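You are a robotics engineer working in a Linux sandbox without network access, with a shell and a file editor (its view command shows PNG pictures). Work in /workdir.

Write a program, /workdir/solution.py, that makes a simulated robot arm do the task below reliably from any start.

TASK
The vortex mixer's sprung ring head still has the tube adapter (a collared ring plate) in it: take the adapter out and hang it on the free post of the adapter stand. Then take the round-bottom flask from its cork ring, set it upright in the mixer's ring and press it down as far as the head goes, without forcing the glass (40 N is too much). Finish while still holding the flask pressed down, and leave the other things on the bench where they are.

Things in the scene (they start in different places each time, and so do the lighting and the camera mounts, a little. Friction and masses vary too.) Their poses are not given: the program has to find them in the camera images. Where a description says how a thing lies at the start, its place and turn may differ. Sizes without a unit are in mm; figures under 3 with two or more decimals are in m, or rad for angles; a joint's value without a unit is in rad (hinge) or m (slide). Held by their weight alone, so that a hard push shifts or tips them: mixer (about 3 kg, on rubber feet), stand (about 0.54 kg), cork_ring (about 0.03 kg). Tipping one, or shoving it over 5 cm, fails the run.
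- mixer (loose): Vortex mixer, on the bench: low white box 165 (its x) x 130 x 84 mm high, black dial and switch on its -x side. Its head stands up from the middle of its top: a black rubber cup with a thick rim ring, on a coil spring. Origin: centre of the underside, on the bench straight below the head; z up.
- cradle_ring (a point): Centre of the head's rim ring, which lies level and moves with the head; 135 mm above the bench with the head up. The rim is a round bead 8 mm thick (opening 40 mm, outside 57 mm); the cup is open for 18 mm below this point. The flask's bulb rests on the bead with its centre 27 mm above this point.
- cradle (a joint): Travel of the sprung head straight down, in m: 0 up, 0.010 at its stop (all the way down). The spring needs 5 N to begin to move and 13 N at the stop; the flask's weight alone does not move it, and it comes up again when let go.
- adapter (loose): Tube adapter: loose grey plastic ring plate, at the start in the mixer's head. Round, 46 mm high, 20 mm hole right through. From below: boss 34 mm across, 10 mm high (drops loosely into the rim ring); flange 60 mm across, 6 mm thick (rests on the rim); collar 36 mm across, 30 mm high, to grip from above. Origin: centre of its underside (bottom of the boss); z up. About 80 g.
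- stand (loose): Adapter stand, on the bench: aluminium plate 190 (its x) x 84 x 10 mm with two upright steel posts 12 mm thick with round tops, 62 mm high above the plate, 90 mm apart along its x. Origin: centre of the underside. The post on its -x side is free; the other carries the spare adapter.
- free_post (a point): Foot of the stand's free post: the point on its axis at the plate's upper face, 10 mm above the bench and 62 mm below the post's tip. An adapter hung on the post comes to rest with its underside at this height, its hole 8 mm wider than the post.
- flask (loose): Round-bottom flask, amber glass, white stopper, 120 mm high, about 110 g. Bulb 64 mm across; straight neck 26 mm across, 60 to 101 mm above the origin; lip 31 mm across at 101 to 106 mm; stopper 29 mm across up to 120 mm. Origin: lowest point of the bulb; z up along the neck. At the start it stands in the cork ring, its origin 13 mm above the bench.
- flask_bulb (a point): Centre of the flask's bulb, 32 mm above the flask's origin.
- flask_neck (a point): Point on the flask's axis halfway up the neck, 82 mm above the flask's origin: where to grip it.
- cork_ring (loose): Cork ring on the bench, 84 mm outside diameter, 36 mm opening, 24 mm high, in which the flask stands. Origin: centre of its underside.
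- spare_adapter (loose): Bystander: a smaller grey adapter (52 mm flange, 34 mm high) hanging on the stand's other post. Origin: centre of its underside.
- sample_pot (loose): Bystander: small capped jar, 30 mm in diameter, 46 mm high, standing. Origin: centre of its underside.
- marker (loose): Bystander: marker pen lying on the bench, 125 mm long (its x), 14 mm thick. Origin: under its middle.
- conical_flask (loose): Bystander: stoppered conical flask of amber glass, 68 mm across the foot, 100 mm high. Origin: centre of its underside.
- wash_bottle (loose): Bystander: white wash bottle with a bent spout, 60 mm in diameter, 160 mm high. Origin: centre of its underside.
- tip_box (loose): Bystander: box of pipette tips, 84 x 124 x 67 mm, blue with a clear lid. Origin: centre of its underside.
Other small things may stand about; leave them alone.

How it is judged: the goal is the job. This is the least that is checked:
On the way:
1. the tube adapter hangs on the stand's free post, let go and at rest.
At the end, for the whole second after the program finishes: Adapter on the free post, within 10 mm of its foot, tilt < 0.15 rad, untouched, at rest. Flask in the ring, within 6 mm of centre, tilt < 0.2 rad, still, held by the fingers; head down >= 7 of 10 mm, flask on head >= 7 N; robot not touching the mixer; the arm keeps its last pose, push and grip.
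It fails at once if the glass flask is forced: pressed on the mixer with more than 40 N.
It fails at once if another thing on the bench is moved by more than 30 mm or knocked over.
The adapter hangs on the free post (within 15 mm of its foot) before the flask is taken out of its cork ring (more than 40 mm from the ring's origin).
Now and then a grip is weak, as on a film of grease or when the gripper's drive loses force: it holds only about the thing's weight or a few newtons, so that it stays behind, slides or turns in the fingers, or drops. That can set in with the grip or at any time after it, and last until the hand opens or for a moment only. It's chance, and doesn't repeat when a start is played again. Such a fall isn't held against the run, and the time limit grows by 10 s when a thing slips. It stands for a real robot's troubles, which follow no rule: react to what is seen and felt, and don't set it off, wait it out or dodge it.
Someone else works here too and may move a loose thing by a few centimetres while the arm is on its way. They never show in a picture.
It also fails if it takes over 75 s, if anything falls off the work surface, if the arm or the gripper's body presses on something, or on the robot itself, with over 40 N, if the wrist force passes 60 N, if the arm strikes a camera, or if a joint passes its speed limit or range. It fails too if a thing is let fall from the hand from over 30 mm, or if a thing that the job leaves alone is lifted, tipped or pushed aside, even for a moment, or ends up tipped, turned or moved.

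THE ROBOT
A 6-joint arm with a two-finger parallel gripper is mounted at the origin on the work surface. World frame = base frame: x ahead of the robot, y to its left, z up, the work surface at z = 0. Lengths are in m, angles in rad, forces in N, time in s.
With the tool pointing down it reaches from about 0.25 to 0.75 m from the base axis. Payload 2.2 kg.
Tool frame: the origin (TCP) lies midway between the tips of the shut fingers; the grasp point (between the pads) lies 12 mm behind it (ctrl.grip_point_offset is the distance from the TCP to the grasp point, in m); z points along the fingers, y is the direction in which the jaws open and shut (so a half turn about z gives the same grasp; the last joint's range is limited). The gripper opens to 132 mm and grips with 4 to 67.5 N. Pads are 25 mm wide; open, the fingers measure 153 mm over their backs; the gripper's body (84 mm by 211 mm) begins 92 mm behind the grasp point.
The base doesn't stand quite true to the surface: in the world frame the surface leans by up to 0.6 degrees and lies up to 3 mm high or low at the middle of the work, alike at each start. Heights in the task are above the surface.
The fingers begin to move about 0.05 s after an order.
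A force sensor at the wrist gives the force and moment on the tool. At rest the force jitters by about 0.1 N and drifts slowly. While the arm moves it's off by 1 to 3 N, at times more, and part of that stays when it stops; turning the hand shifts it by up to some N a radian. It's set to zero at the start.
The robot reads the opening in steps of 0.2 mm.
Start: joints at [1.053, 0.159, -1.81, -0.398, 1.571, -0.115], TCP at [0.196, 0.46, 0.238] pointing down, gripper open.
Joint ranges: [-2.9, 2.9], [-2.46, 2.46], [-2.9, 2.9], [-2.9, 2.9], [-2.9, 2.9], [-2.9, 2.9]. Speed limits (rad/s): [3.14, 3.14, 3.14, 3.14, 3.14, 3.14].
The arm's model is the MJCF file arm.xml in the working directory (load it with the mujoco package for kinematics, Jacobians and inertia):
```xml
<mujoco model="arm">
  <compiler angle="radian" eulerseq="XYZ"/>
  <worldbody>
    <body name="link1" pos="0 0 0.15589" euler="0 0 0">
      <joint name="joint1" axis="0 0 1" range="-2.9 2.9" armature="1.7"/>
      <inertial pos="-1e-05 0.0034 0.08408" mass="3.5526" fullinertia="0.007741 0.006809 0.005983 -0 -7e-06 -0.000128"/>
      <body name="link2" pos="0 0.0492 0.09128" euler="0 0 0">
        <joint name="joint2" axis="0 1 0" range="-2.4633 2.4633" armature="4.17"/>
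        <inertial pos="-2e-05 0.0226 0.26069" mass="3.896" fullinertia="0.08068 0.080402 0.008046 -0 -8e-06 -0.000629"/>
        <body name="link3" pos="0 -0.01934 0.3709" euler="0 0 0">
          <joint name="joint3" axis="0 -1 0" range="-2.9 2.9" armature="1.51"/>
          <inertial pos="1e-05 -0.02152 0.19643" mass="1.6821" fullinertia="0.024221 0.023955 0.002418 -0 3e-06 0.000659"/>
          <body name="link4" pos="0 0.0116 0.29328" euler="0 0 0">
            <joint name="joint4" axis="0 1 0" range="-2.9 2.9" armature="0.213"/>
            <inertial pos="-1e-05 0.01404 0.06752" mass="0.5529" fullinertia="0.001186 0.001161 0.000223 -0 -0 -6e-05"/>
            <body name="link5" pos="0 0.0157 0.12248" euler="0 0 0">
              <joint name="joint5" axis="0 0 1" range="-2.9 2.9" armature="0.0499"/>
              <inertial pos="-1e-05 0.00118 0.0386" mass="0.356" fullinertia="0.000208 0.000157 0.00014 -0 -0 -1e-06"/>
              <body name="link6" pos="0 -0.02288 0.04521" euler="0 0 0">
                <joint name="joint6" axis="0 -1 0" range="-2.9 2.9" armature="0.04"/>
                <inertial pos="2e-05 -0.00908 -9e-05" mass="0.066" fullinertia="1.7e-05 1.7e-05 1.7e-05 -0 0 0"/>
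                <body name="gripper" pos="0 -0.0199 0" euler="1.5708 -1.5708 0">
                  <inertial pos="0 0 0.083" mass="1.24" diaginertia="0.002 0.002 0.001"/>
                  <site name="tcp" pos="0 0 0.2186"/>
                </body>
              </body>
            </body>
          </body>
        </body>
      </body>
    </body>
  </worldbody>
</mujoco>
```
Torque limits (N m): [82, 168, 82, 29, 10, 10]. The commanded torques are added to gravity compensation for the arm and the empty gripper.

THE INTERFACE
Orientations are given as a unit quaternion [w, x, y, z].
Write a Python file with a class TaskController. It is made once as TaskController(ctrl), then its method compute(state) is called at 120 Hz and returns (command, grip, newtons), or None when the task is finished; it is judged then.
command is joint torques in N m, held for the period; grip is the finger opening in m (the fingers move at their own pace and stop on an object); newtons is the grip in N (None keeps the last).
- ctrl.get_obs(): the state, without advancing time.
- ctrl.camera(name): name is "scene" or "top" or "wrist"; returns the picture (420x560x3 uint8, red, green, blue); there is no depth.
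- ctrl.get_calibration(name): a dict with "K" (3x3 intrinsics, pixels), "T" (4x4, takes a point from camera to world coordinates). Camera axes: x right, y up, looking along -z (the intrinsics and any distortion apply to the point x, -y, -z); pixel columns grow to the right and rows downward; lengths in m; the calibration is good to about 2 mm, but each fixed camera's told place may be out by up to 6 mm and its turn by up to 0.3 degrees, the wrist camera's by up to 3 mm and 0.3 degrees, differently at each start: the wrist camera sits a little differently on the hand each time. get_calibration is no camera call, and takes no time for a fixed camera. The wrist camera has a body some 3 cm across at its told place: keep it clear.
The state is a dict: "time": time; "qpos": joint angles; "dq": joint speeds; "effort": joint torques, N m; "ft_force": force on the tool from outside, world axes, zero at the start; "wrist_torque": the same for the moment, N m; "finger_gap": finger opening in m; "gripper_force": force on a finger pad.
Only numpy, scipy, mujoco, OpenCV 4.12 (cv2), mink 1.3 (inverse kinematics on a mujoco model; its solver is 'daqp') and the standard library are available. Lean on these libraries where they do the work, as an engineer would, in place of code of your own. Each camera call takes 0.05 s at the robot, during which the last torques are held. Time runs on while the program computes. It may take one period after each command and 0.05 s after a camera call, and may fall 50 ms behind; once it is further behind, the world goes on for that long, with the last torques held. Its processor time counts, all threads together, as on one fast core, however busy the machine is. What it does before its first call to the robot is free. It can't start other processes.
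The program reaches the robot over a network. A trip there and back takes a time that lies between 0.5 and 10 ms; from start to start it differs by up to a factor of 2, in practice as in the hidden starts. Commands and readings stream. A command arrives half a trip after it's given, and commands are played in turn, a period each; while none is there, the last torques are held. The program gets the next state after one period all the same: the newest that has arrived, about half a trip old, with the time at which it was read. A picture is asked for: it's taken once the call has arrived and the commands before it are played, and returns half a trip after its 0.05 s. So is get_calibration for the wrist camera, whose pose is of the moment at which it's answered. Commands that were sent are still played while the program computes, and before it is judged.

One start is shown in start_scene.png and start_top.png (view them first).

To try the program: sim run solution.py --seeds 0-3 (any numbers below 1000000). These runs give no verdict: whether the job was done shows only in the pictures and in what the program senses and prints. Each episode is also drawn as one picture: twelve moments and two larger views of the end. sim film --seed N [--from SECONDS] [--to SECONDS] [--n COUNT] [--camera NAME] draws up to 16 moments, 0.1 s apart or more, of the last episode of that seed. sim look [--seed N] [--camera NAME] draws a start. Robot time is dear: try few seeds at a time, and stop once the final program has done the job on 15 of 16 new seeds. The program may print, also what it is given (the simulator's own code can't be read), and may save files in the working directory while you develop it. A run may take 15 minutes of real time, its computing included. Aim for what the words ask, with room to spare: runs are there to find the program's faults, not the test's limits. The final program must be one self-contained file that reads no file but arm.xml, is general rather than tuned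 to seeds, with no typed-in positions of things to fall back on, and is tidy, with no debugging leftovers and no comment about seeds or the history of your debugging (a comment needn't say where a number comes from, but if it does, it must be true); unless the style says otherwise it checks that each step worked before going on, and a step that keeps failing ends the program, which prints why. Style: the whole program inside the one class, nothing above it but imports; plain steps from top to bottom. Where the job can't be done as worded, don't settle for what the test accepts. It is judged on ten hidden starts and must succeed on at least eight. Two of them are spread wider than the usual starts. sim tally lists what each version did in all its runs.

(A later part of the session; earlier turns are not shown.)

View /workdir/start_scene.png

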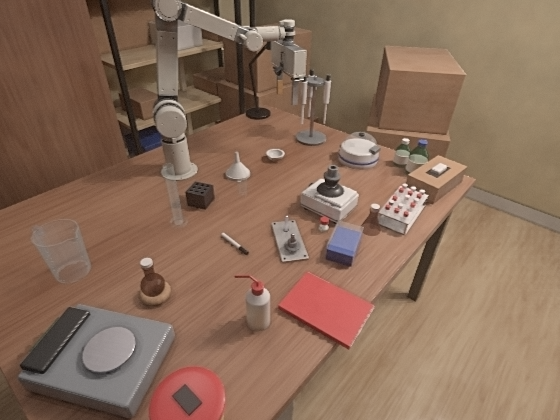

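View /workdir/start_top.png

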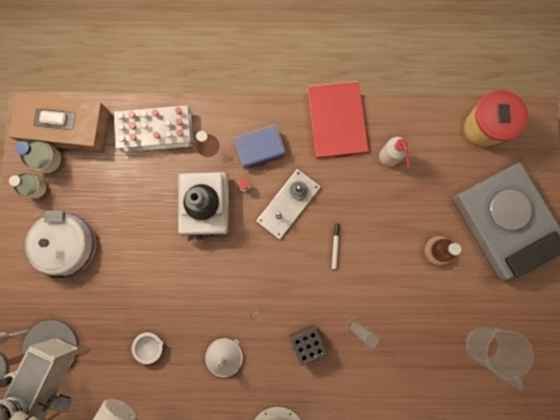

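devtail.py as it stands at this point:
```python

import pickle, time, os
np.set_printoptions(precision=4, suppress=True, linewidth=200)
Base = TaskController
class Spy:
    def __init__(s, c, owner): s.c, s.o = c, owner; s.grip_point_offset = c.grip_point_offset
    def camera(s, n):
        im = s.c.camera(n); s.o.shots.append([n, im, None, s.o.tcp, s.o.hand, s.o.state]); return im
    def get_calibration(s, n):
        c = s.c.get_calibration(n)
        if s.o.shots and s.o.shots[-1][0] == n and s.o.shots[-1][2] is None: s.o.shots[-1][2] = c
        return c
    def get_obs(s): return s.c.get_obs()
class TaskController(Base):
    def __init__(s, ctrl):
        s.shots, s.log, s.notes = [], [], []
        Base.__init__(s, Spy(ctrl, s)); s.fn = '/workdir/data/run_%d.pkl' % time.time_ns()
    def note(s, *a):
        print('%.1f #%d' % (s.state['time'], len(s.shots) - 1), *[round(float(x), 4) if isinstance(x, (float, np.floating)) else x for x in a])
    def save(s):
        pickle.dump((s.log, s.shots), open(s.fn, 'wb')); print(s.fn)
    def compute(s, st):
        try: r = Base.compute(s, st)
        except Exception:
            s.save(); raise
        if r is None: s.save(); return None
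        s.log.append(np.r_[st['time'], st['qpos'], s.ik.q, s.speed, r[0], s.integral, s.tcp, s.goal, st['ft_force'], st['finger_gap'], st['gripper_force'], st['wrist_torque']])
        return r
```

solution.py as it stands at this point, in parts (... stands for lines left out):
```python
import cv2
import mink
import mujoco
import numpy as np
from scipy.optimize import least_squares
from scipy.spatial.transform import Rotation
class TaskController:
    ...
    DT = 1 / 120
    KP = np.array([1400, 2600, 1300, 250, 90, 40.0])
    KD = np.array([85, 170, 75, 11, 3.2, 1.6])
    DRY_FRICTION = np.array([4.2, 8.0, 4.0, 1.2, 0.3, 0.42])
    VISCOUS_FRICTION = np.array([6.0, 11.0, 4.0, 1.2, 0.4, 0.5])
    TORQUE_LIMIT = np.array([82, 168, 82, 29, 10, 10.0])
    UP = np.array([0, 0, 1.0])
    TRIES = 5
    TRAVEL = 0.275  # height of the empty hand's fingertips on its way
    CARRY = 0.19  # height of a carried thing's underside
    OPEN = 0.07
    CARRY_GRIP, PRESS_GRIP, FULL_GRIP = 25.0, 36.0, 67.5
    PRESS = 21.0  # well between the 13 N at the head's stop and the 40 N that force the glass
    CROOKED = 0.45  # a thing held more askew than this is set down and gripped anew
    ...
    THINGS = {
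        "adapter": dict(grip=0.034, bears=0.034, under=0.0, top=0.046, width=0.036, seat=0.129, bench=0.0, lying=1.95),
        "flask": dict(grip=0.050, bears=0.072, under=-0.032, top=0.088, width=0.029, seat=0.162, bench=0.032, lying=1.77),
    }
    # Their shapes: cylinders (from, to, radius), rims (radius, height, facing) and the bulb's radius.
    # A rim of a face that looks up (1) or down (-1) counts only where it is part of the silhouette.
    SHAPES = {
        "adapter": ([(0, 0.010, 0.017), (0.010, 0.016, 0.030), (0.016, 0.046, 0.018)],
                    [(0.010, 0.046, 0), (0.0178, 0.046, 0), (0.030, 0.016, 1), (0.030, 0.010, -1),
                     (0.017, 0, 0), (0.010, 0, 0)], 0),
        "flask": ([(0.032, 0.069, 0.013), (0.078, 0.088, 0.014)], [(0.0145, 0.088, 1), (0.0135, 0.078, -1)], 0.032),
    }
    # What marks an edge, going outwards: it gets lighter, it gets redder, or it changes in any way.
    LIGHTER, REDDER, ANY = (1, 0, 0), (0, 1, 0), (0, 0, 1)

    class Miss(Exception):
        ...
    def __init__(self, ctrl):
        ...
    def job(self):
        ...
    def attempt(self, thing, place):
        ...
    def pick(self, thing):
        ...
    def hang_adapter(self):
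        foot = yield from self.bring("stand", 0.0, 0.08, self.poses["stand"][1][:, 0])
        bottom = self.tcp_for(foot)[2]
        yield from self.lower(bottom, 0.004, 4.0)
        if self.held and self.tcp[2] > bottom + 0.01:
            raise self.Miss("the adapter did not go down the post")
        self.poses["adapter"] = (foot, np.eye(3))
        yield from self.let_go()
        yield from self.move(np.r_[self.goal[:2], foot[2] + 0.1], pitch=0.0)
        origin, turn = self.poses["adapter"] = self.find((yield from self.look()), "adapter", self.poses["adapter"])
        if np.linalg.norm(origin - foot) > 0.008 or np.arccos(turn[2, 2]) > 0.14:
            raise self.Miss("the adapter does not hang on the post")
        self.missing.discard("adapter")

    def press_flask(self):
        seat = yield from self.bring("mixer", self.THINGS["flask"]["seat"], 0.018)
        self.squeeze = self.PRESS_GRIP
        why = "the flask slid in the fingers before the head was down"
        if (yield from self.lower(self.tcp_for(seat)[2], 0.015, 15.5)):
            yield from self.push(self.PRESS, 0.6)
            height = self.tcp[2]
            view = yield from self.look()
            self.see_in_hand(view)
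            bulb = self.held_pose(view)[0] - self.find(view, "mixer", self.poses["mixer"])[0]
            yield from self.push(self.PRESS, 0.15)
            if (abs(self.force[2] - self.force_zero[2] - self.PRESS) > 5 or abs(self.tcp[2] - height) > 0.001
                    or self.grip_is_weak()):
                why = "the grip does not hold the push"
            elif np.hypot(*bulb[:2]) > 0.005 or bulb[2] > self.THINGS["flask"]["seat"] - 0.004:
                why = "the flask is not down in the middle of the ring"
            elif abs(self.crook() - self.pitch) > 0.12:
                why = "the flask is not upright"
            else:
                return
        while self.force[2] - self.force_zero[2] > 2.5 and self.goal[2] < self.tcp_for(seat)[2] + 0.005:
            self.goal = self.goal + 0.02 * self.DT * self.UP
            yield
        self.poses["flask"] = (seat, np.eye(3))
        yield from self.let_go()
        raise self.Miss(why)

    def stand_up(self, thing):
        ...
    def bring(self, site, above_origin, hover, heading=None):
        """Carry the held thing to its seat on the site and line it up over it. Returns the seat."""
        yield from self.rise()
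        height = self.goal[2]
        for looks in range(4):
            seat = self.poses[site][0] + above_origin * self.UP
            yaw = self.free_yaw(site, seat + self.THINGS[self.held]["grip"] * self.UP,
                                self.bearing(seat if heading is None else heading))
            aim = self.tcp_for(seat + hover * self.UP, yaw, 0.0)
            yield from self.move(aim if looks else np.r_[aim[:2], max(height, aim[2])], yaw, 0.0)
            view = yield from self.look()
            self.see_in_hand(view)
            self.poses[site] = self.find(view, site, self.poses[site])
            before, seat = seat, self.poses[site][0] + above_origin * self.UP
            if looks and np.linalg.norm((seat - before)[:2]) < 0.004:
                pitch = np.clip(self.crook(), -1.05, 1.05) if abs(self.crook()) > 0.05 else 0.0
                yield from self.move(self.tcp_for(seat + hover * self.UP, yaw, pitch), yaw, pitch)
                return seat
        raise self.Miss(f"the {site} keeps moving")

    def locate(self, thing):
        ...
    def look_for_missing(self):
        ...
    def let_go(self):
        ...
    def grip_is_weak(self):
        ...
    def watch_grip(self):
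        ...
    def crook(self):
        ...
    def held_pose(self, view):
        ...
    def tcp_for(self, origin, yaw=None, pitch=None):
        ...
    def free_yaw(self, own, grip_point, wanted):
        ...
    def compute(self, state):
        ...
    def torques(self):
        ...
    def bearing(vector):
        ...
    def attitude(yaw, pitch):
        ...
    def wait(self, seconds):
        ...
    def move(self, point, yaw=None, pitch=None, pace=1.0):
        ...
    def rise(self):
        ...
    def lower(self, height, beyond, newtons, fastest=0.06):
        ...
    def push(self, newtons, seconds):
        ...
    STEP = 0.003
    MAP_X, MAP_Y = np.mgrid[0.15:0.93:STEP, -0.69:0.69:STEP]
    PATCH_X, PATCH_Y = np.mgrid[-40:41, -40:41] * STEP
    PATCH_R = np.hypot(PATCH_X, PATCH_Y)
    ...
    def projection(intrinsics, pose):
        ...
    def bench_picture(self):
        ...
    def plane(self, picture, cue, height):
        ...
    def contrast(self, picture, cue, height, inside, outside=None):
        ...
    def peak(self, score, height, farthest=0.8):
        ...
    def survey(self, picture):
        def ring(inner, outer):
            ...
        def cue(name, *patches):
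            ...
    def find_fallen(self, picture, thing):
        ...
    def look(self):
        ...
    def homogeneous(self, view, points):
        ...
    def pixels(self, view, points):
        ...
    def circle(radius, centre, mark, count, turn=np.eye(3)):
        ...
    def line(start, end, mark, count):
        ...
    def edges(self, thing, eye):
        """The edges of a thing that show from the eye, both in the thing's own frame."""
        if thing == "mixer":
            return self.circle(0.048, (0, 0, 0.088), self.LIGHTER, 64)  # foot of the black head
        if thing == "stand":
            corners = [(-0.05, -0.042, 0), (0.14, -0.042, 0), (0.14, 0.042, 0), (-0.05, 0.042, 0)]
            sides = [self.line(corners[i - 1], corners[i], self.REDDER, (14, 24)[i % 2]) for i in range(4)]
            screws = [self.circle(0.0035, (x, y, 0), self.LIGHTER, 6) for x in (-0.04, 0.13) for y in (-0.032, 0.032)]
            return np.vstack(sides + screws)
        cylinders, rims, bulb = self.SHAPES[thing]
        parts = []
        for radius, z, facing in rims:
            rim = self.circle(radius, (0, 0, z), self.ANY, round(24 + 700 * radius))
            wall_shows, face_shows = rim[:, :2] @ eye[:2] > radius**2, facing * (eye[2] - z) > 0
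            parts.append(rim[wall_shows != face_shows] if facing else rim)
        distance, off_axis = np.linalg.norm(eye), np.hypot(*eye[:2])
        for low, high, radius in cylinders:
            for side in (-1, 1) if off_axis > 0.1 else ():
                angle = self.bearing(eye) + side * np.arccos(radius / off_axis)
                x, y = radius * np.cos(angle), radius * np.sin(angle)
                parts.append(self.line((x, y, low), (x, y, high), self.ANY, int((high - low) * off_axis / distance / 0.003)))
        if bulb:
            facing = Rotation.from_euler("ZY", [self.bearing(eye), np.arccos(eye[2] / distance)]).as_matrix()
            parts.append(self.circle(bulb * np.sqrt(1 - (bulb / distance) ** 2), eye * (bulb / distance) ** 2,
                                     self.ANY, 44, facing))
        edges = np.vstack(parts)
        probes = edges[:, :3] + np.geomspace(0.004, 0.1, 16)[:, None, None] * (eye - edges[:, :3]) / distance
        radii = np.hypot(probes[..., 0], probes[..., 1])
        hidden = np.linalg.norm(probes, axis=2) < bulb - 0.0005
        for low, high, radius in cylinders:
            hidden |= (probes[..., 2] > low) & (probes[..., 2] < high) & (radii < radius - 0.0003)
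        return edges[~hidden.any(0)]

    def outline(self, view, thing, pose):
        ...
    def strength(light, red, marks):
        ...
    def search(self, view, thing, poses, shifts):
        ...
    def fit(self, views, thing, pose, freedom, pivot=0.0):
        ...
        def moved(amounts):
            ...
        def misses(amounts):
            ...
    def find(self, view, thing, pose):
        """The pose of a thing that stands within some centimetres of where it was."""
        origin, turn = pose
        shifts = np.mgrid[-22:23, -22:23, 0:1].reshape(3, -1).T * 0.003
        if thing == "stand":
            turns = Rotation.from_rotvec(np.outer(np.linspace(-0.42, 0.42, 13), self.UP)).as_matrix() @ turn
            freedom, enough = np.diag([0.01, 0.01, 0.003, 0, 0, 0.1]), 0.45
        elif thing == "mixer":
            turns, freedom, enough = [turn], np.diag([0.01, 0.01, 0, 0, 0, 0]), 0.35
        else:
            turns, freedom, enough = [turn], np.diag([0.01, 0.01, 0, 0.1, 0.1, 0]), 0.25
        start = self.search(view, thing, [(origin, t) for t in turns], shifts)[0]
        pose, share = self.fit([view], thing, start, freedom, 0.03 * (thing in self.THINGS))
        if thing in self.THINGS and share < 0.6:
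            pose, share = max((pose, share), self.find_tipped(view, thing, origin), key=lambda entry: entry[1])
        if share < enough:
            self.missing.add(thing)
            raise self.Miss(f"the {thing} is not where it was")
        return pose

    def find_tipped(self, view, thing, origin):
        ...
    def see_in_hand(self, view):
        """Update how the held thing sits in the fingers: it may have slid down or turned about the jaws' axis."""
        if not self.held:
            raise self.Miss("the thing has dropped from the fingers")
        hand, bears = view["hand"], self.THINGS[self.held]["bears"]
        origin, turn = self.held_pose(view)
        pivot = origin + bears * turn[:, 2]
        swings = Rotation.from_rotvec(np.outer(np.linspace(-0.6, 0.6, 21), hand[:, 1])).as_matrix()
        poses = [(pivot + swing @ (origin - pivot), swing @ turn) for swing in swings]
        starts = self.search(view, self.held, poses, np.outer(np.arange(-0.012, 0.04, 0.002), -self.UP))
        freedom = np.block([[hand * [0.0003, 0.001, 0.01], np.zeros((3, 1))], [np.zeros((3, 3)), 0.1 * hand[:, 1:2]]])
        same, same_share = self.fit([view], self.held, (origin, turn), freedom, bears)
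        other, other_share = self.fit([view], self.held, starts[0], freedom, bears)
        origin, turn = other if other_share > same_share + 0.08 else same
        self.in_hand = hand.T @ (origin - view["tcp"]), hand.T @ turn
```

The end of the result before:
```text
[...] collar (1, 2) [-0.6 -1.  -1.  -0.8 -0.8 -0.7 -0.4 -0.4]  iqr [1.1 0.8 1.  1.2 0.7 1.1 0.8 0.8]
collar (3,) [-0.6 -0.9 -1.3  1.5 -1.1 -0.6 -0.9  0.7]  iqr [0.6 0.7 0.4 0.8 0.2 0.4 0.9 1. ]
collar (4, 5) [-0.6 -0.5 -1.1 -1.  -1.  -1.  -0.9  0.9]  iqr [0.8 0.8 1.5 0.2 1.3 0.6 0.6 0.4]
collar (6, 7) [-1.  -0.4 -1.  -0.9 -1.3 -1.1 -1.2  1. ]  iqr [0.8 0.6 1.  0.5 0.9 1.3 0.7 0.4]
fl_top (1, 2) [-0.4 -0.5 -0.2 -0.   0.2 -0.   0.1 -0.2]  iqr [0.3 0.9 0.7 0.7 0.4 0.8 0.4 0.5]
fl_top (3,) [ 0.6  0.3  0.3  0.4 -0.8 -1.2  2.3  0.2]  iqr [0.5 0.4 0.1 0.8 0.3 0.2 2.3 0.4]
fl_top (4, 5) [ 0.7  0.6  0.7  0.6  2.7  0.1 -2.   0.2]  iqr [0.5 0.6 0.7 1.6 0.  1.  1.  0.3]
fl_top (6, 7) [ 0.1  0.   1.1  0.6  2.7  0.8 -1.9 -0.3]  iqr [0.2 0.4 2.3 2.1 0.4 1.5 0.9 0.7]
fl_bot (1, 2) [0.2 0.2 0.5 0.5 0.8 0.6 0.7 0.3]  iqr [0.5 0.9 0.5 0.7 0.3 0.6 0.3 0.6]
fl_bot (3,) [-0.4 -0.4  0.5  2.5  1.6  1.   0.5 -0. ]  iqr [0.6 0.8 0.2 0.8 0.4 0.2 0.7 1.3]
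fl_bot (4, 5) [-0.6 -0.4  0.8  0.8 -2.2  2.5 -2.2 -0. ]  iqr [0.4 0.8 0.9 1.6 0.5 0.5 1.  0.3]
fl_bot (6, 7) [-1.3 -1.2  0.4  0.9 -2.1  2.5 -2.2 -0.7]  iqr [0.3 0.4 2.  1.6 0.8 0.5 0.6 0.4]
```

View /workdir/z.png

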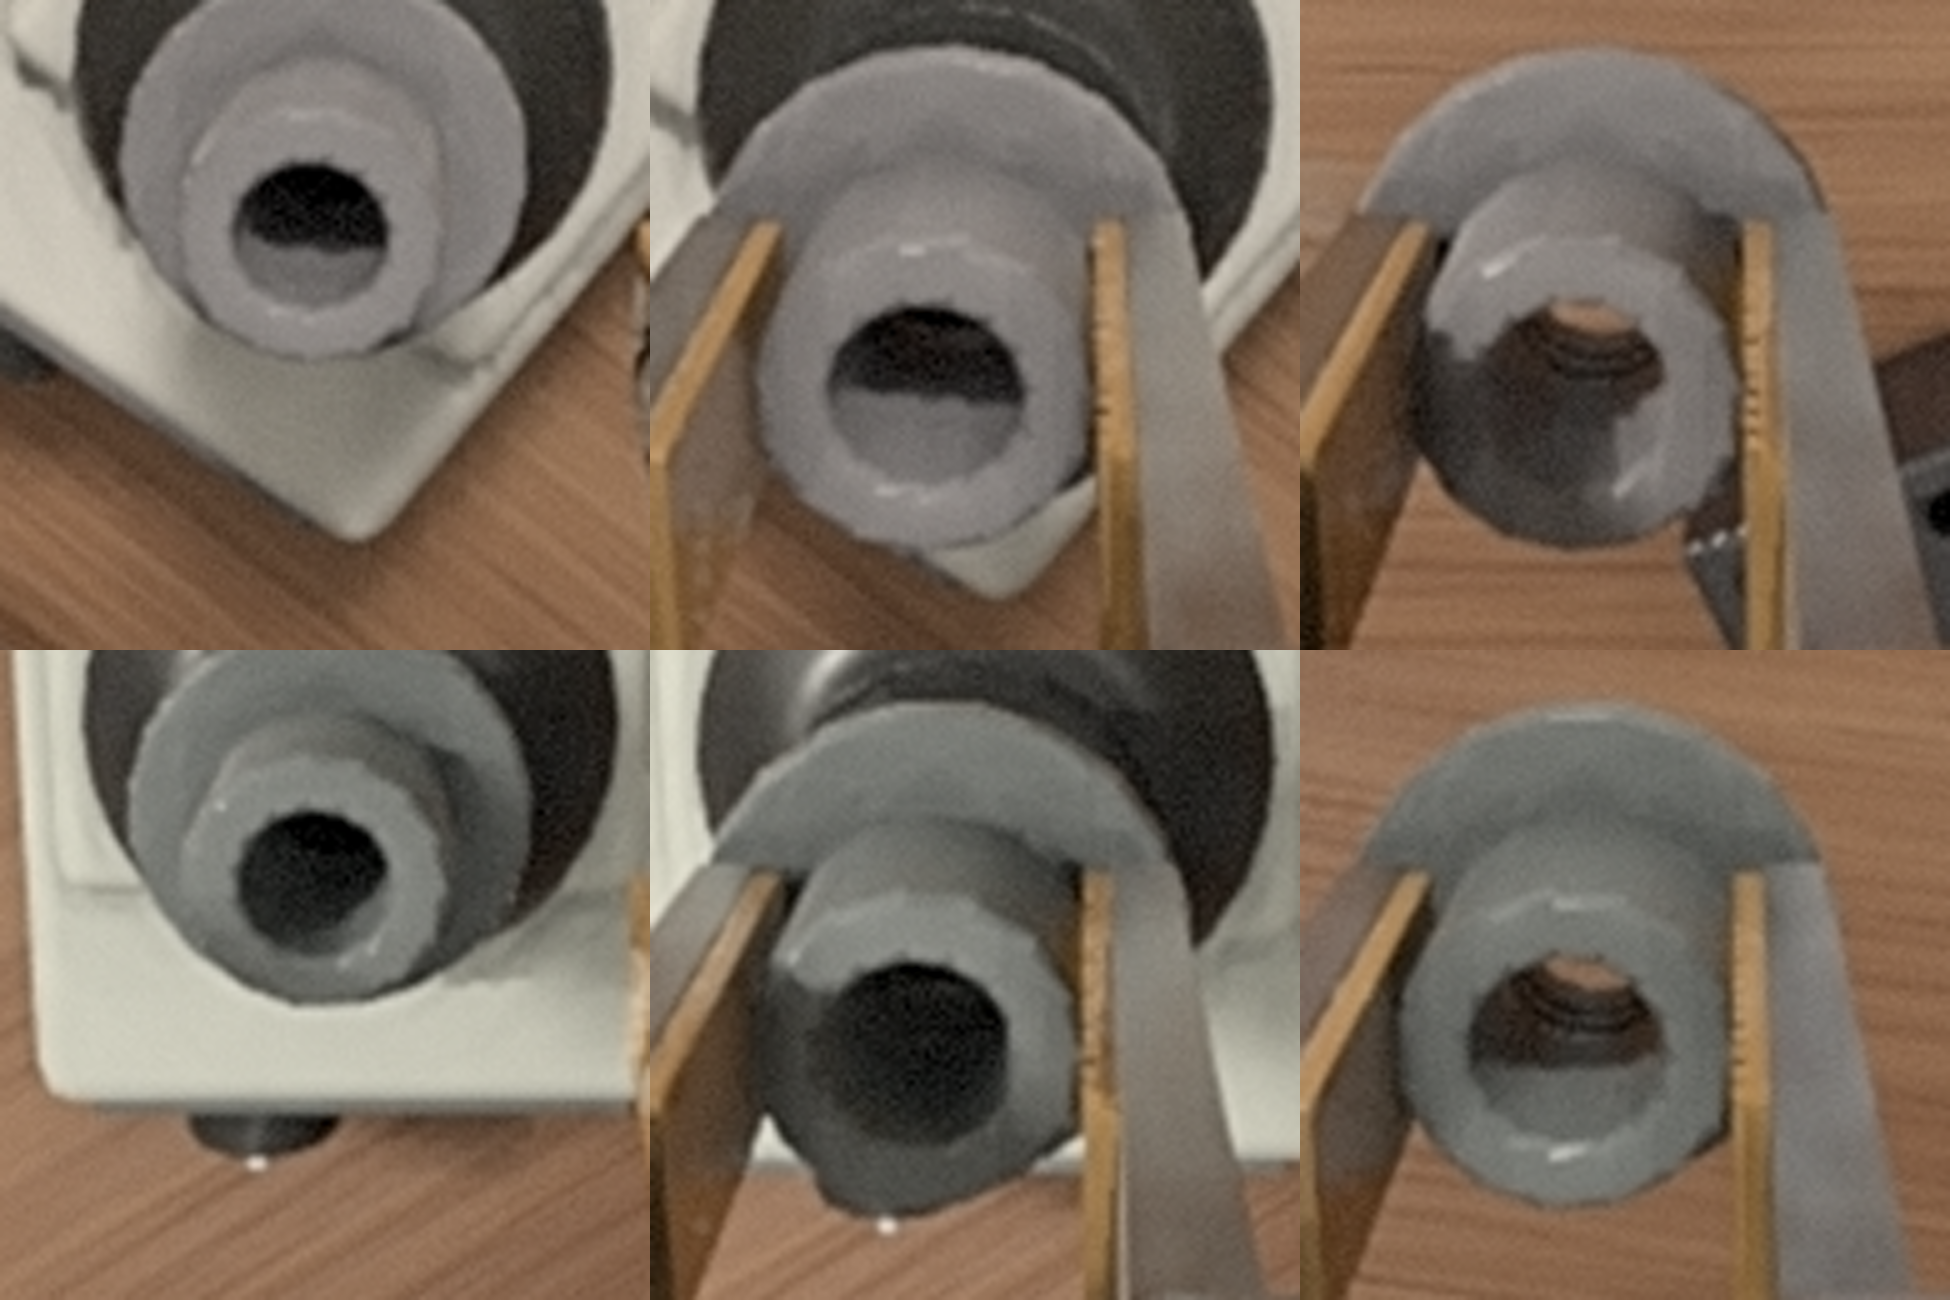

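```bash
cd /workdir; cat > ed.py <<'E'
class Ed:
    def __enter__(s): s.s=open('solution.py').read(); return s
    def __call__(s,a,b):
        assert s.s.count(a)==1,(s.s.count(a),a); s.s=s.s.replace(a,b)
    def between(s,a,b,new): i=s.s.index(a); j=s.s.index(b,i); s.s=s.s[:i]+new+s.s[j:]
    def __exit__(s,t,*a):
        if t is None: open('solution.py','w').write(s.s)
E
python - <<'E'
from ed import Ed
with Ed() as rep:
    rep("(0.0178, 0.046, 0), (0.030, 0.016, 1), (0.030, 0.010, -1)","(0.0171, 0.046, 0), (0.0298, 0.015, 1), (0.0296, 0.012, -1)")
    rep("(0.017, 0, 0), (0.010, 0, 0)","(0.0165, 0, 0), (0.010, 0, 0)")
    rep("radii < radius - 0.0003","radii < radius - 0.001")
    rep("hand * [0.0003, 0.001, 0.01]","hand * [0, 0.001, 0.01]")
    rep("0.1, 0.1, 0]), 0.25","0.1, 0.1, 0]), 0.55")
    rep("0, 0, 0.1]), 0.45","0, 0, 0.1]), 0.5")
    rep("bottom + 0.01:","bottom + 0.015:")
    rep.between('''        origin, turn = self.poses["adapter"] = self.find((yield''','''    def press_flask''','''        view = yield from self.look()
        (origin, turn), share = self.fit([view], "adapter", (foot, np.eye(3)), np.diag([0.003, 0.003, 0, 0.1, 0.1, 0]), 0.03)
        if share < 0.45 or np.linalg.norm(origin - foot) > 0.008 or np.arccos(turn[2, 2]) > 0.14:
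            self.missing.add("adapter")
            raise self.Miss("the adapter does not hang on the post")
        self.missing.discard("adapter")

''')
E
OMP_NUM_THREADS=1 python offline.py 2>&1| awk '/inhand [4-7]|inhand0|hung|bulb|adapter/' | cut -c1-130
cat > devtail.py <<'E'

import pickle, time, os
np.set_printoptions(precision=4, suppress=True, linewidth=200)
Base = TaskController
class Spy:
    def __init__(s, c, owner): s.c, s.o = c, owner; s.grip_point_offset = c.grip_point_offset
    def camera(s, n):
        im = s.c.camera(n); s.o.shots.append([n, im, None, s.o.tcp, s.o.hand, s.o.state]); return im
    def get_calibration(s, n):
        c = s.c.get_calibration(n)
        if s.o.shots and s.o.shots[-1][0] == n and s.o.shots[-1][2] is None: s.o.shots[-1][2] = c
        return c
    def get_obs(s): return s.c.get_obs()
class TaskController(Base):
    def __init__(s, ctrl):
        s.shots, s.log, s.sh, s.mem = [], [], [], {}
        Base.__init__(s, Spy(ctrl, s)); s.fn = '/workdir/data/run_%d.pkl' % time.time_ns()
    def note(s, *a):
        print(' . %.1f #%d' % (s.state['time'], len(s.shots) - 1), *[round(float(x), 4) if isinstance(x, (float, np.floating)) else x for x in a])
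    def fit(s, *a):
        r = Base.fit(s, *a); s.sh.append(round(float(r[1]), 2)); return r
    def find(s, v, th, p):
        s.sh = []
        try: r = Base.find(s, v, th, p)
        except s.Miss: s.note('notfound', th, p[0], s.sh); raise
        s.note('find', th, r[0], r[1][:, 2], s.sh, 'MOVED' if np.linalg.norm((r[0]-p[0])[:2]) > .018 else ''); return r
    def see_in_hand(s, v):
        s.sh = []; Base.see_in_hand(s, v); s.note('inhand', s.in_hand[0], s.crook(), s.sh)
    def locate(s, th):
        r = yield from Base.locate(s, th); s.note('located', th, r[0], r[1][:, 2], s.mount_error); return r
    def lower(s, h, *a, **k):
        r = yield from Base.lower(s, h, *a, **k); s.note('lower', r, s.tcp[2] - h, s.force - s.force_zero); return r
    def find_fallen(s, *a):
        r = Base.find_fallen(s, *a); s.note('fallen', r[0]); return r
    def save(s):
        pickle.dump((s.log, s.shots), open(s.fn, 'wb')); print(s.fn, 'F', s.force - s.force_zero)
    def inject(s, r): return r
    def compute(s, st):
        try: r = Base.compute(s, st)
        except Exception:
            s.save(); raise
        if r is None: s.save(); return None
        w = bool(s.held) and s.grip_is_weak()
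        if w != s.mem.get('w', False): s.note('WEAK' if w else 'weak over', s.held, st['gripper_force'], s.drive)
        s.mem['w'] = w
        r = s.inject(r)
        s.log.append(np.r_[st['time'], st['qpos'], s.ik.q, s.speed, r[0], s.integral, s.tcp, s.goal, st['ft_force'], st['finger_gap'], st['gripper_force'], st['wrist_torque']])
        return r
E
cat solution.py devtail.py > dev.py; sim run dev.py --seeds 9,10 | tee log1.txt
```

```text
  adapter 1 [0.433  0.3676 0.129 ] [ 0.0092 -0.0006] [0.88] 0.03
  adapter 2 [0.4342 0.3702 0.129 ] [0.0024 0.0065] [0.84] 0.03
  adapter 3 [0.4335 0.3687 0.129 ] [-0.0103  0.0042] [0.79] 0.03
   inhand0 [-0.0003  0.0001  0.0211] 0.004392159647372933
   inhand 4 [0.0001 0.0003 0.0212] -0.007 [0.64, 0.64] 0.05
   inhand 5 [0.     0.0004 0.021 ] -0.005 [0.65, 0.65] 0.05
   inhand 6 [-0.0007  0.0002  0.0207] 0.017 [0.65, 0.65] 0.05   stand [0.5716 0.0234 0.0069] [0.7] 0.16
   inhand 7 [-0.0009  0.0002  0.0205] 0.023 [0.66, 0.65] 0.06   stand [0.5725 0.0232 0.0071] [0.68] 0.15
  hung [-0.0009  0.0003  0.    ] [-0.0089  0.0024] [0.71]
   inhand0 [-0.0009  0.0001  0.0397] 0.01076222902316706
   inhand 15 [-0.0024  0.0004  0.0388] 0.031 [0.72, 0.7] 0.04   mixer [0.4356 0.3689 0.0012] [0.72] 0.02 bulb [-0.0001 -0.0006  0.
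  adapter 1 [0.4396 0.3865 0.129 ] [0.016  0.0037] [0.77] 0.03
  adapter 2 [0.4397 0.386  0.129 ] [0.0215 0.0066] [0.67] 0.03
  adapter 3 [0.44   0.3863 0.129 ] [-0.012  -0.0144] [0.76] 0.03
   inhand0 [-0.0005  0.0002  0.0212] 0.01051545319461968
   inhand 4 [-0.0001  0.0002  0.0219] -0.002 [0.68, 0.7] 0.05
   inhand 5 [-0.0001  0.0003  0.0215] -0.001 [0.7, 0.68] 0.05
   inhand 6 [-0.0006 -0.      0.0215] 0.014 [0.51, 0.53] 0.05   stand [ 0.4573 -0.0397  0.0125] [0.78] 0.14
   inhand 7 [-0.0008 -0.      0.0214] 0.021 [0.57, 0.59] 0.04   stand [ 0.4574 -0.04    0.0101] [0.71] 0.14
  hung [-0.0008  0.0002  0.    ] [0.0093 0.0018] [0.76]
   inhand0 [-0.0011  0.0001  0.0388] 0.010862273312752186
   inhand 15 [-0.0028  0.0003  0.0377] 0.035 [0.65, 0.63] 0.05   mixer [0.4397 0.3858 0.0033] [0.73] 0.02 bulb [-0.0007 -0.0009  0
  adapter 1 [ 0.5842 -0.0402  0.129 ] [0.007  0.0108] [0.87] 0.03
  adapter 2 [ 0.5827 -0.0376  0.129 ] [0.0121 0.0109] [0.86] 0.03
  adapter 3 [ 0.5838 -0.0392  0.129 ] [-0.0058  0.0069] [0.85] 0.03
   inhand0 [-0.      0.0003  0.0206] 0.00398907639754678
   inhand 4 [0.0002 0.0002 0.021 ] -0.004 [0.7, 0.7] 0.05
   inhand 5 [0.     0.0002 0.0207] 0.002 [0.64, 0.64] 0.05
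   inhand 6 [-0.0012  0.      0.0201] 0.038 [0.61, 0.61] 0.06   stand [ 0.3979 -0.3416  0.0105] [0.82] 0.16
   inhand 7 [-0.0003 -0.      0.0204] 0.012 [0.62, 0.6] 0.06   stand [ 0.398  -0.3413  0.0097] [0.72] 0.13
  hung [ 0.0002 -0.001   0.    ] [0.0124 0.0264] [0.64]
   inhand0 [-0.001  -0.0003  0.0394] 0.010375625618057513
   inhand 15 [-0.0022 -0.0004  0.0386] 0.027 [0.66, 0.66] 0.05   mixer [ 0.5852 -0.038  -0.0004] [0.72] 0.02 bulb [-0.0005  0.0002
  adapter 1 [ 0.4572 -0.1667  0.129 ] [0.0007 0.0136] [0.81] 0.03
  adapter 2 [ 0.4546 -0.1692  0.129 ] [0.0006 0.0131] [0.82] 0.03
  adapter 3 [ 0.457  -0.1688  0.129 ] [-0.0061  0.0176] [0.86] 0.03
   inhand0 [0.0001 0.0003 0.0207] -0.004038795665245292
   inhand 4 [0.0003 0.0003 0.0216] -0.012 [0.72, 0.72] 0.06
   inhand 5 [0.0001 0.0003 0.0217] -0.006 [0.67, 0.67] 0.06
   inhand 6 [-0.0009  0.0006  0.0211] 0.025 [0.62, 0.62] 0.06   stand [0.4982 0.3383 0.01  ] [0.72] 0.15
   inhand 7 [-0.0007  0.0003  0.021 ] 0.018 [0.54, 0.56] 0.06   stand [0.4973 0.3386 0.0083] [0.65] 0.16
  hung [ 0.0011 -0.0003  0.    ] [-0.0023  0.0132] [0.65]
   inhand0 [-0.0009  0.      0.0372] 0.00914780563941896
   inhand 15 [-0.003  -0.0002  0.0361] 0.039 [0.52, 0.48] 0.04   mixer [ 0.4536 -0.1673 -0.0001] [0.72] 0.02 bulb [-0.0011  0.0006
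  adapter 1 [0.5755 0.0783 0.129 ] [0.0127 0.0044] [0.82] 0.03
  adapter 2 [0.5759 0.0776 0.129 ] [-0.005  -0.0055] [0.88] 0.03
  adapter 3 [0.5773 0.0775 0.129 ] [-0.0167 -0.0027] [0.82] 0.03
   inhand0 [ 0.     -0.0003  0.0202] -0.006413293556962903
   inhand 4 [ 0.0006 -0.0001  0.0211] -0.024 [0.65, 0.6] 0.05
   inhand 5 [ 0.0006 -0.      0.021 ] -0.024 [0.68, 0.68] 0.05
   inhand 6 [-0.0004 -0.0001  0.0207] 0.006 [0.67, 0.67] 0.05   stand [ 0.4982 -0.3125  0.0037] [0.71] 0.15
   inhand 7 [-0.0002 -0.      0.0206] 0.001 [0.58, 0.57] 0.05   stand [ 0.4993 -0.3126  0.0047] [0.73] 0.14
  hung [-0.0009  0.0001  0.    ] [-0.0109  0.0026] [0.67]
   inhand0 [-0.0011 -0.0002  0.0363] 0.009834849435077148
   inhand 15 [-0.0027 -0.0004  0.0353] 0.032 [0.59, 0.59] 0.04   mixer [ 0.5749  0.0773 -0.0014] [0.72] 0.03 bulb [-0.001   0.0002
  adapter 1 [ 0.5309 -0.3391  0.129 ] [0.0056 0.0041] [0.82] 0.02
  adapter 2 [ 0.5301 -0.3383  0.129 ] [-0.0055  0.0046] [0.82] 0.03
  adapter 3 [ 0.5304 -0.3388  0.129 ] [-0.0154  0.0055] [0.83] 0.03
   inhand0 [ 0.0001 -0.0004  0.0217] -0.006536744561771182
   inhand 4 [0.0005 0.0002 0.0221] -0.019 [0.76, 0.76] 0.06
   inhand 5 [0.0007 0.0002 0.0221] -0.024 [0.8, 0.8] 0.04
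   inhand 6 [-0.0004  0.0001  0.0218] 0.007 [0.69, 0.69] 0.04   stand [0.5454 0.2317 0.0098] [0.7] 0.10
   inhand 7 [-0.0007  0.0001  0.0216] 0.015 [0.62, 0.62] 0.05   stand [0.5467 0.2317 0.0099] [0.71] 0.13
  hung [-0.0011  0.0003  0.    ] [-0.0188 -0.0048] [0.62]
   inhand0 [-0.001  -0.0004  0.0413] 0.0100993319207496
   inhand 15 [-0.0019 -0.0004  0.0413] 0.022 [0.54, 0.54] 0.05   mixer [ 0.5305 -0.3391  0.0016] [0.75] 0.02 bulb [-0.0001  0.0006
  adapter 1 [ 0.525  -0.3436  0.129 ] [0.0191 0.0038] [0.88] 0.02
  adapter 2 [ 0.5257 -0.3438  0.129 ] [0.0231 0.0039] [0.82] 0.03
  adapter 3 [ 0.5253 -0.3439  0.129 ] [0.0103 0.0061] [0.85] 0.03
   inhand0 [-0.0005  0.0006  0.0202] 0.011897032905666327
   inhand 4 [-0.0004  0.0007  0.0211] 0.007 [0.71, 0.71] 0.05
   inhand 5 [-0.0006  0.0004  0.0209] 0.014 [0.7, 0.7] 0.05
   inhand 6 [-0.0008  0.0005  0.0217] 0.019 [0.63, 0.62] 0.04   stand [ 0.567  -0.0162  0.0096] [0.7] 0.14
   inhand 7 [-0.001   0.0002  0.0214] 0.025 [0.66, 0.66] 0.06   stand [ 0.568  -0.0157  0.0075] [0.68] 0.17
  hung [-0.0023 -0.0007  0.    ] [ 0.0187 -0.0071] [0.66]
   inhand0 [-0.0015 -0.0004  0.0401] 0.01490230093333504
   inhand 15 [-0.0032 -0.0002  0.0397] 0.039 [0.54, 0.54] 0.04   mixer [ 0.5253 -0.3449  0.0014] [0.72] 0.02 bulb [-0.0012  0.0006
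seed 9: ran (26.59 s, 0.48 s of it while the program computed)
  peaks (forces smoothed over 0.04 s; joint_speed as a share of its limit): {'wrist_N': 23.18, 'joint_speed': 0.57}
  printed:
     . 3.1 #1 find adapter [ 0.5268 -0.2318  0.129 ] [-0.0039  0.003   1.    ] [0.89] 
     . 5.0 #2 find adapter [ 0.5241 -0.2321  0.129 ] [0.0061 0.0114 0.9999] [0.89] 
     . 6.0 #3 find adapter [ 0.5253 -0.2326  0.129 ] [-0.0026  0.0159  0.9999] [0.86] 
     . 6.0 #3 located adapter [ 0.5255 -0.2307  0.1297] [-0.0026  0.0092  1.    ] [-0.0007 -0.0017  0.    ]
     . 6.3 #4 find adapter [ 0.5256 -0.2305  0.1297] [-0.0034  0.0143  0.9999] [0.84] 
     . 7.5 #4 lower False 0.0005 [-0.1451 -0.0522  0.1402]
     . 8.4 #5 inhand [-0.0002  0.0001  0.0227] 0.0027 [0.69, 0.69]
     . 10.2 #6 inhand [-0.0012  0.      0.0227] 0.0315 [0.59, 0.62]
     . 10.2 #6 find stand [0.4372 0.0649 0.0136] [0. 0. 1.] [0.73] 
     . 11.1 #7 inhand [-0.0011  0.      0.023 ] 0.0272 [0.62, 0.62]
     . 11.1 #7 find stand [0.4372 0.065  0.0096] [0. 0. 1.] [0.65] 
     . 13.1 #7 lower True 0.0015 [-1.7029  0.0435  5.0201]
     . 16.0 #9 find flask [0.5988 0.2186 0.045 ] [0.0012 0.     1.    ] [1.0] 
     . 16.8 #10 find flask [0.5979 0.2185 0.045 ] [0.0083 0.0011 1.    ] [0.85] 
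     . 16.8 #10 located flask [0.5983 0.2185 0.0451] [0.0047 0.0008 1.    ] [-0.0007 -0.0017  0.    ]
     . 17.4 #11 find flask [0.5978 0.2184 0.0451] [0.0147 0.0024 0.9999] [0.93] 
     . 18.8 #11 lower False 0.0006 [-0.0746  0.0091  0.0964]
     . 19.7 #12 inhand [-0.0013  0.0001  0.0385] 0.0155 [0.69, 0.69]
     . 22.1 #13 inhand [ 0.0001 -0.0001  0.0388] -0.0038 [0.49, 0.49]
     . 22.1 #13 find mixer [ 0.525  -0.2319  0.0007] [0. 0. 1.] [0.78] 
     . 22.7 #14 inhand [-0.0003  0.0002  0.0387] 0.0022 [0.58, 0.58]
     . 22.7 #14 find mixer [ 0.525  -0.2319  0.0007] [0. 0. 1.] [0.75] 
     . 22.8 #14 WEAK flask 25.0001 25.0
     . 22.8 #14 weak over flask 36.1334 36.0
     . 24.4 #14 lower True -0.0096 [-2.0992  2.4908 15.9842]
     . 25.1 #15 inhand [-0.0021  0.0002  0.0383] 0.0265 [0.56, 0.6]
     . 25.1 #15 find mixer [ 0.525  -0.232   0.0007] [0. 0. 1.] [0.67] 
    Done: the adapter hangs on its post and the flask is pressed down.
    /workdir/data/run_1799221199576614967.pkl F [-2.8688  3.0974 23.7832]
seed 10: ran (26.92 s, 0.48 s of it while the program computed)
  peaks (forces smoothed over 0.04 s; joint_speed as a share of its limit): {'wrist_N': 22.77, 'joint_speed': 0.57}
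  printed:
     . 3.4 #1 find adapter [ 0.634  -0.2012  0.129 ] [0.0089 0.0061 0.9999] [0.88] 
     . 5.2 #2 find adapter [ 0.6373 -0.2003  0.129 ] [0.0036 0.0059 1.    ] [0.88] 
     . 6.2 #3 find adapter [ 0.6366 -0.2012  0.129 ] [-0.0132  0.0101  0.9999] [0.81] 
     . 6.2 #3 located adapter [ 0.6365 -0.2028  0.1269] [-0.002   0.0087  1.    ] [0.0014 0.002  0.    ]
     . 6.6 #4 find adapter [ 0.6366 -0.2032  0.1269] [-0.0107  0.0135  0.9999] [0.8] 
     . 7.7 #4 lower False 0.0008 [ 0.0623 -0.1276  0.158 ]
     . 8.6 #5 inhand [0.0001 0.0005 0.0232] -0.0088 [0.76, 0.76]
     . 10.2 #6 inhand [-0.0005  0.0006  0.0231] 0.0111 [0.62, 0.62]
     . 10.2 #6 find stand [ 0.5427 -0.0117  0.008 ] [0. 0. 1.] [0.76] 
     . 11.1 #7 inhand [-0.0007  0.0007  0.0231] 0.0165 [0.57, 0.56]
     . 11.1 #7 find stand [ 0.5425 -0.0118  0.0065] [0. 0. 1.] [0.71] 
     . 13.1 #7 lower True 0.0019 [-1.2839  0.2361  4.6803]
     . 16.2 #9 find flask [0.5971 0.2716 0.045 ] [ 0.0064 -0.0018  1.    ] [0.99] 
     . 17.0 #10 find flask [0.5967 0.2712 0.045 ] [0.0226 0.0015 0.9997] [0.79] 
     . 17.0 #10 located flask [0.5967 0.2714 0.0422] [ 0.0106 -0.0019  0.9999] [0.0014 0.002  0.    ]
     . 17.6 #11 find flask [0.5967 0.2709 0.0422] [0.015  0.0009 0.9999] [0.86] 
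     . 19.1 #11 lower False 0.0007 [-0.0852  0.2481  0.0127]
     . 19.9 #12 inhand [-0.0012  0.0001  0.0389] 0.0154 [0.73, 0.73]
     . 22.3 #13 inhand [-0.0013  0.0002  0.0389] 0.0174 [0.55, 0.55]
     . 22.3 #13 find mixer [ 0.6362 -0.2036 -0.0021] [0. 0. 1.] [0.83] 
     . 22.9 #14 inhand [-0.0001  0.0005  0.0392] 0.0004 [0.54, 0.54]
     . 22.9 #14 find mixer [ 0.6361 -0.2038 -0.0021] [0. 0. 1.] [0.81] 
     . 23.0 #14 WEAK flask 25.0 25.0
     . 23.0 #14 weak over flask 36.1244 36.0
     . 24.7 #14 lower True -0.0107 [-2.2972 -0.6743 16.041 ]
     . 25.5 #15 inhand [-0.0016  0.0001  0.0391] 0.0214 [0.55, 0.55]
     . 25.5 #15 find mixer [ 0.6363 -0.204  -0.0021] [0. 0. 1.] [0.7] 
    Done: the adapter hangs on its post and the flask is pressed down.
    /workdir/data/run_1799221199907886060.pkl F [-3.1965 -0.4858 24.3114]
seed 9 drawn, picture: /workdir/pics/film_12_9.png
seed 10 drawn, picture: /workdir/pics/film_12_10.png
2 run
```

View /workdir/pics/film_12_10.png

```bash
cd /workdir; python show.py -1 10 27
```

View /workdir/p.png

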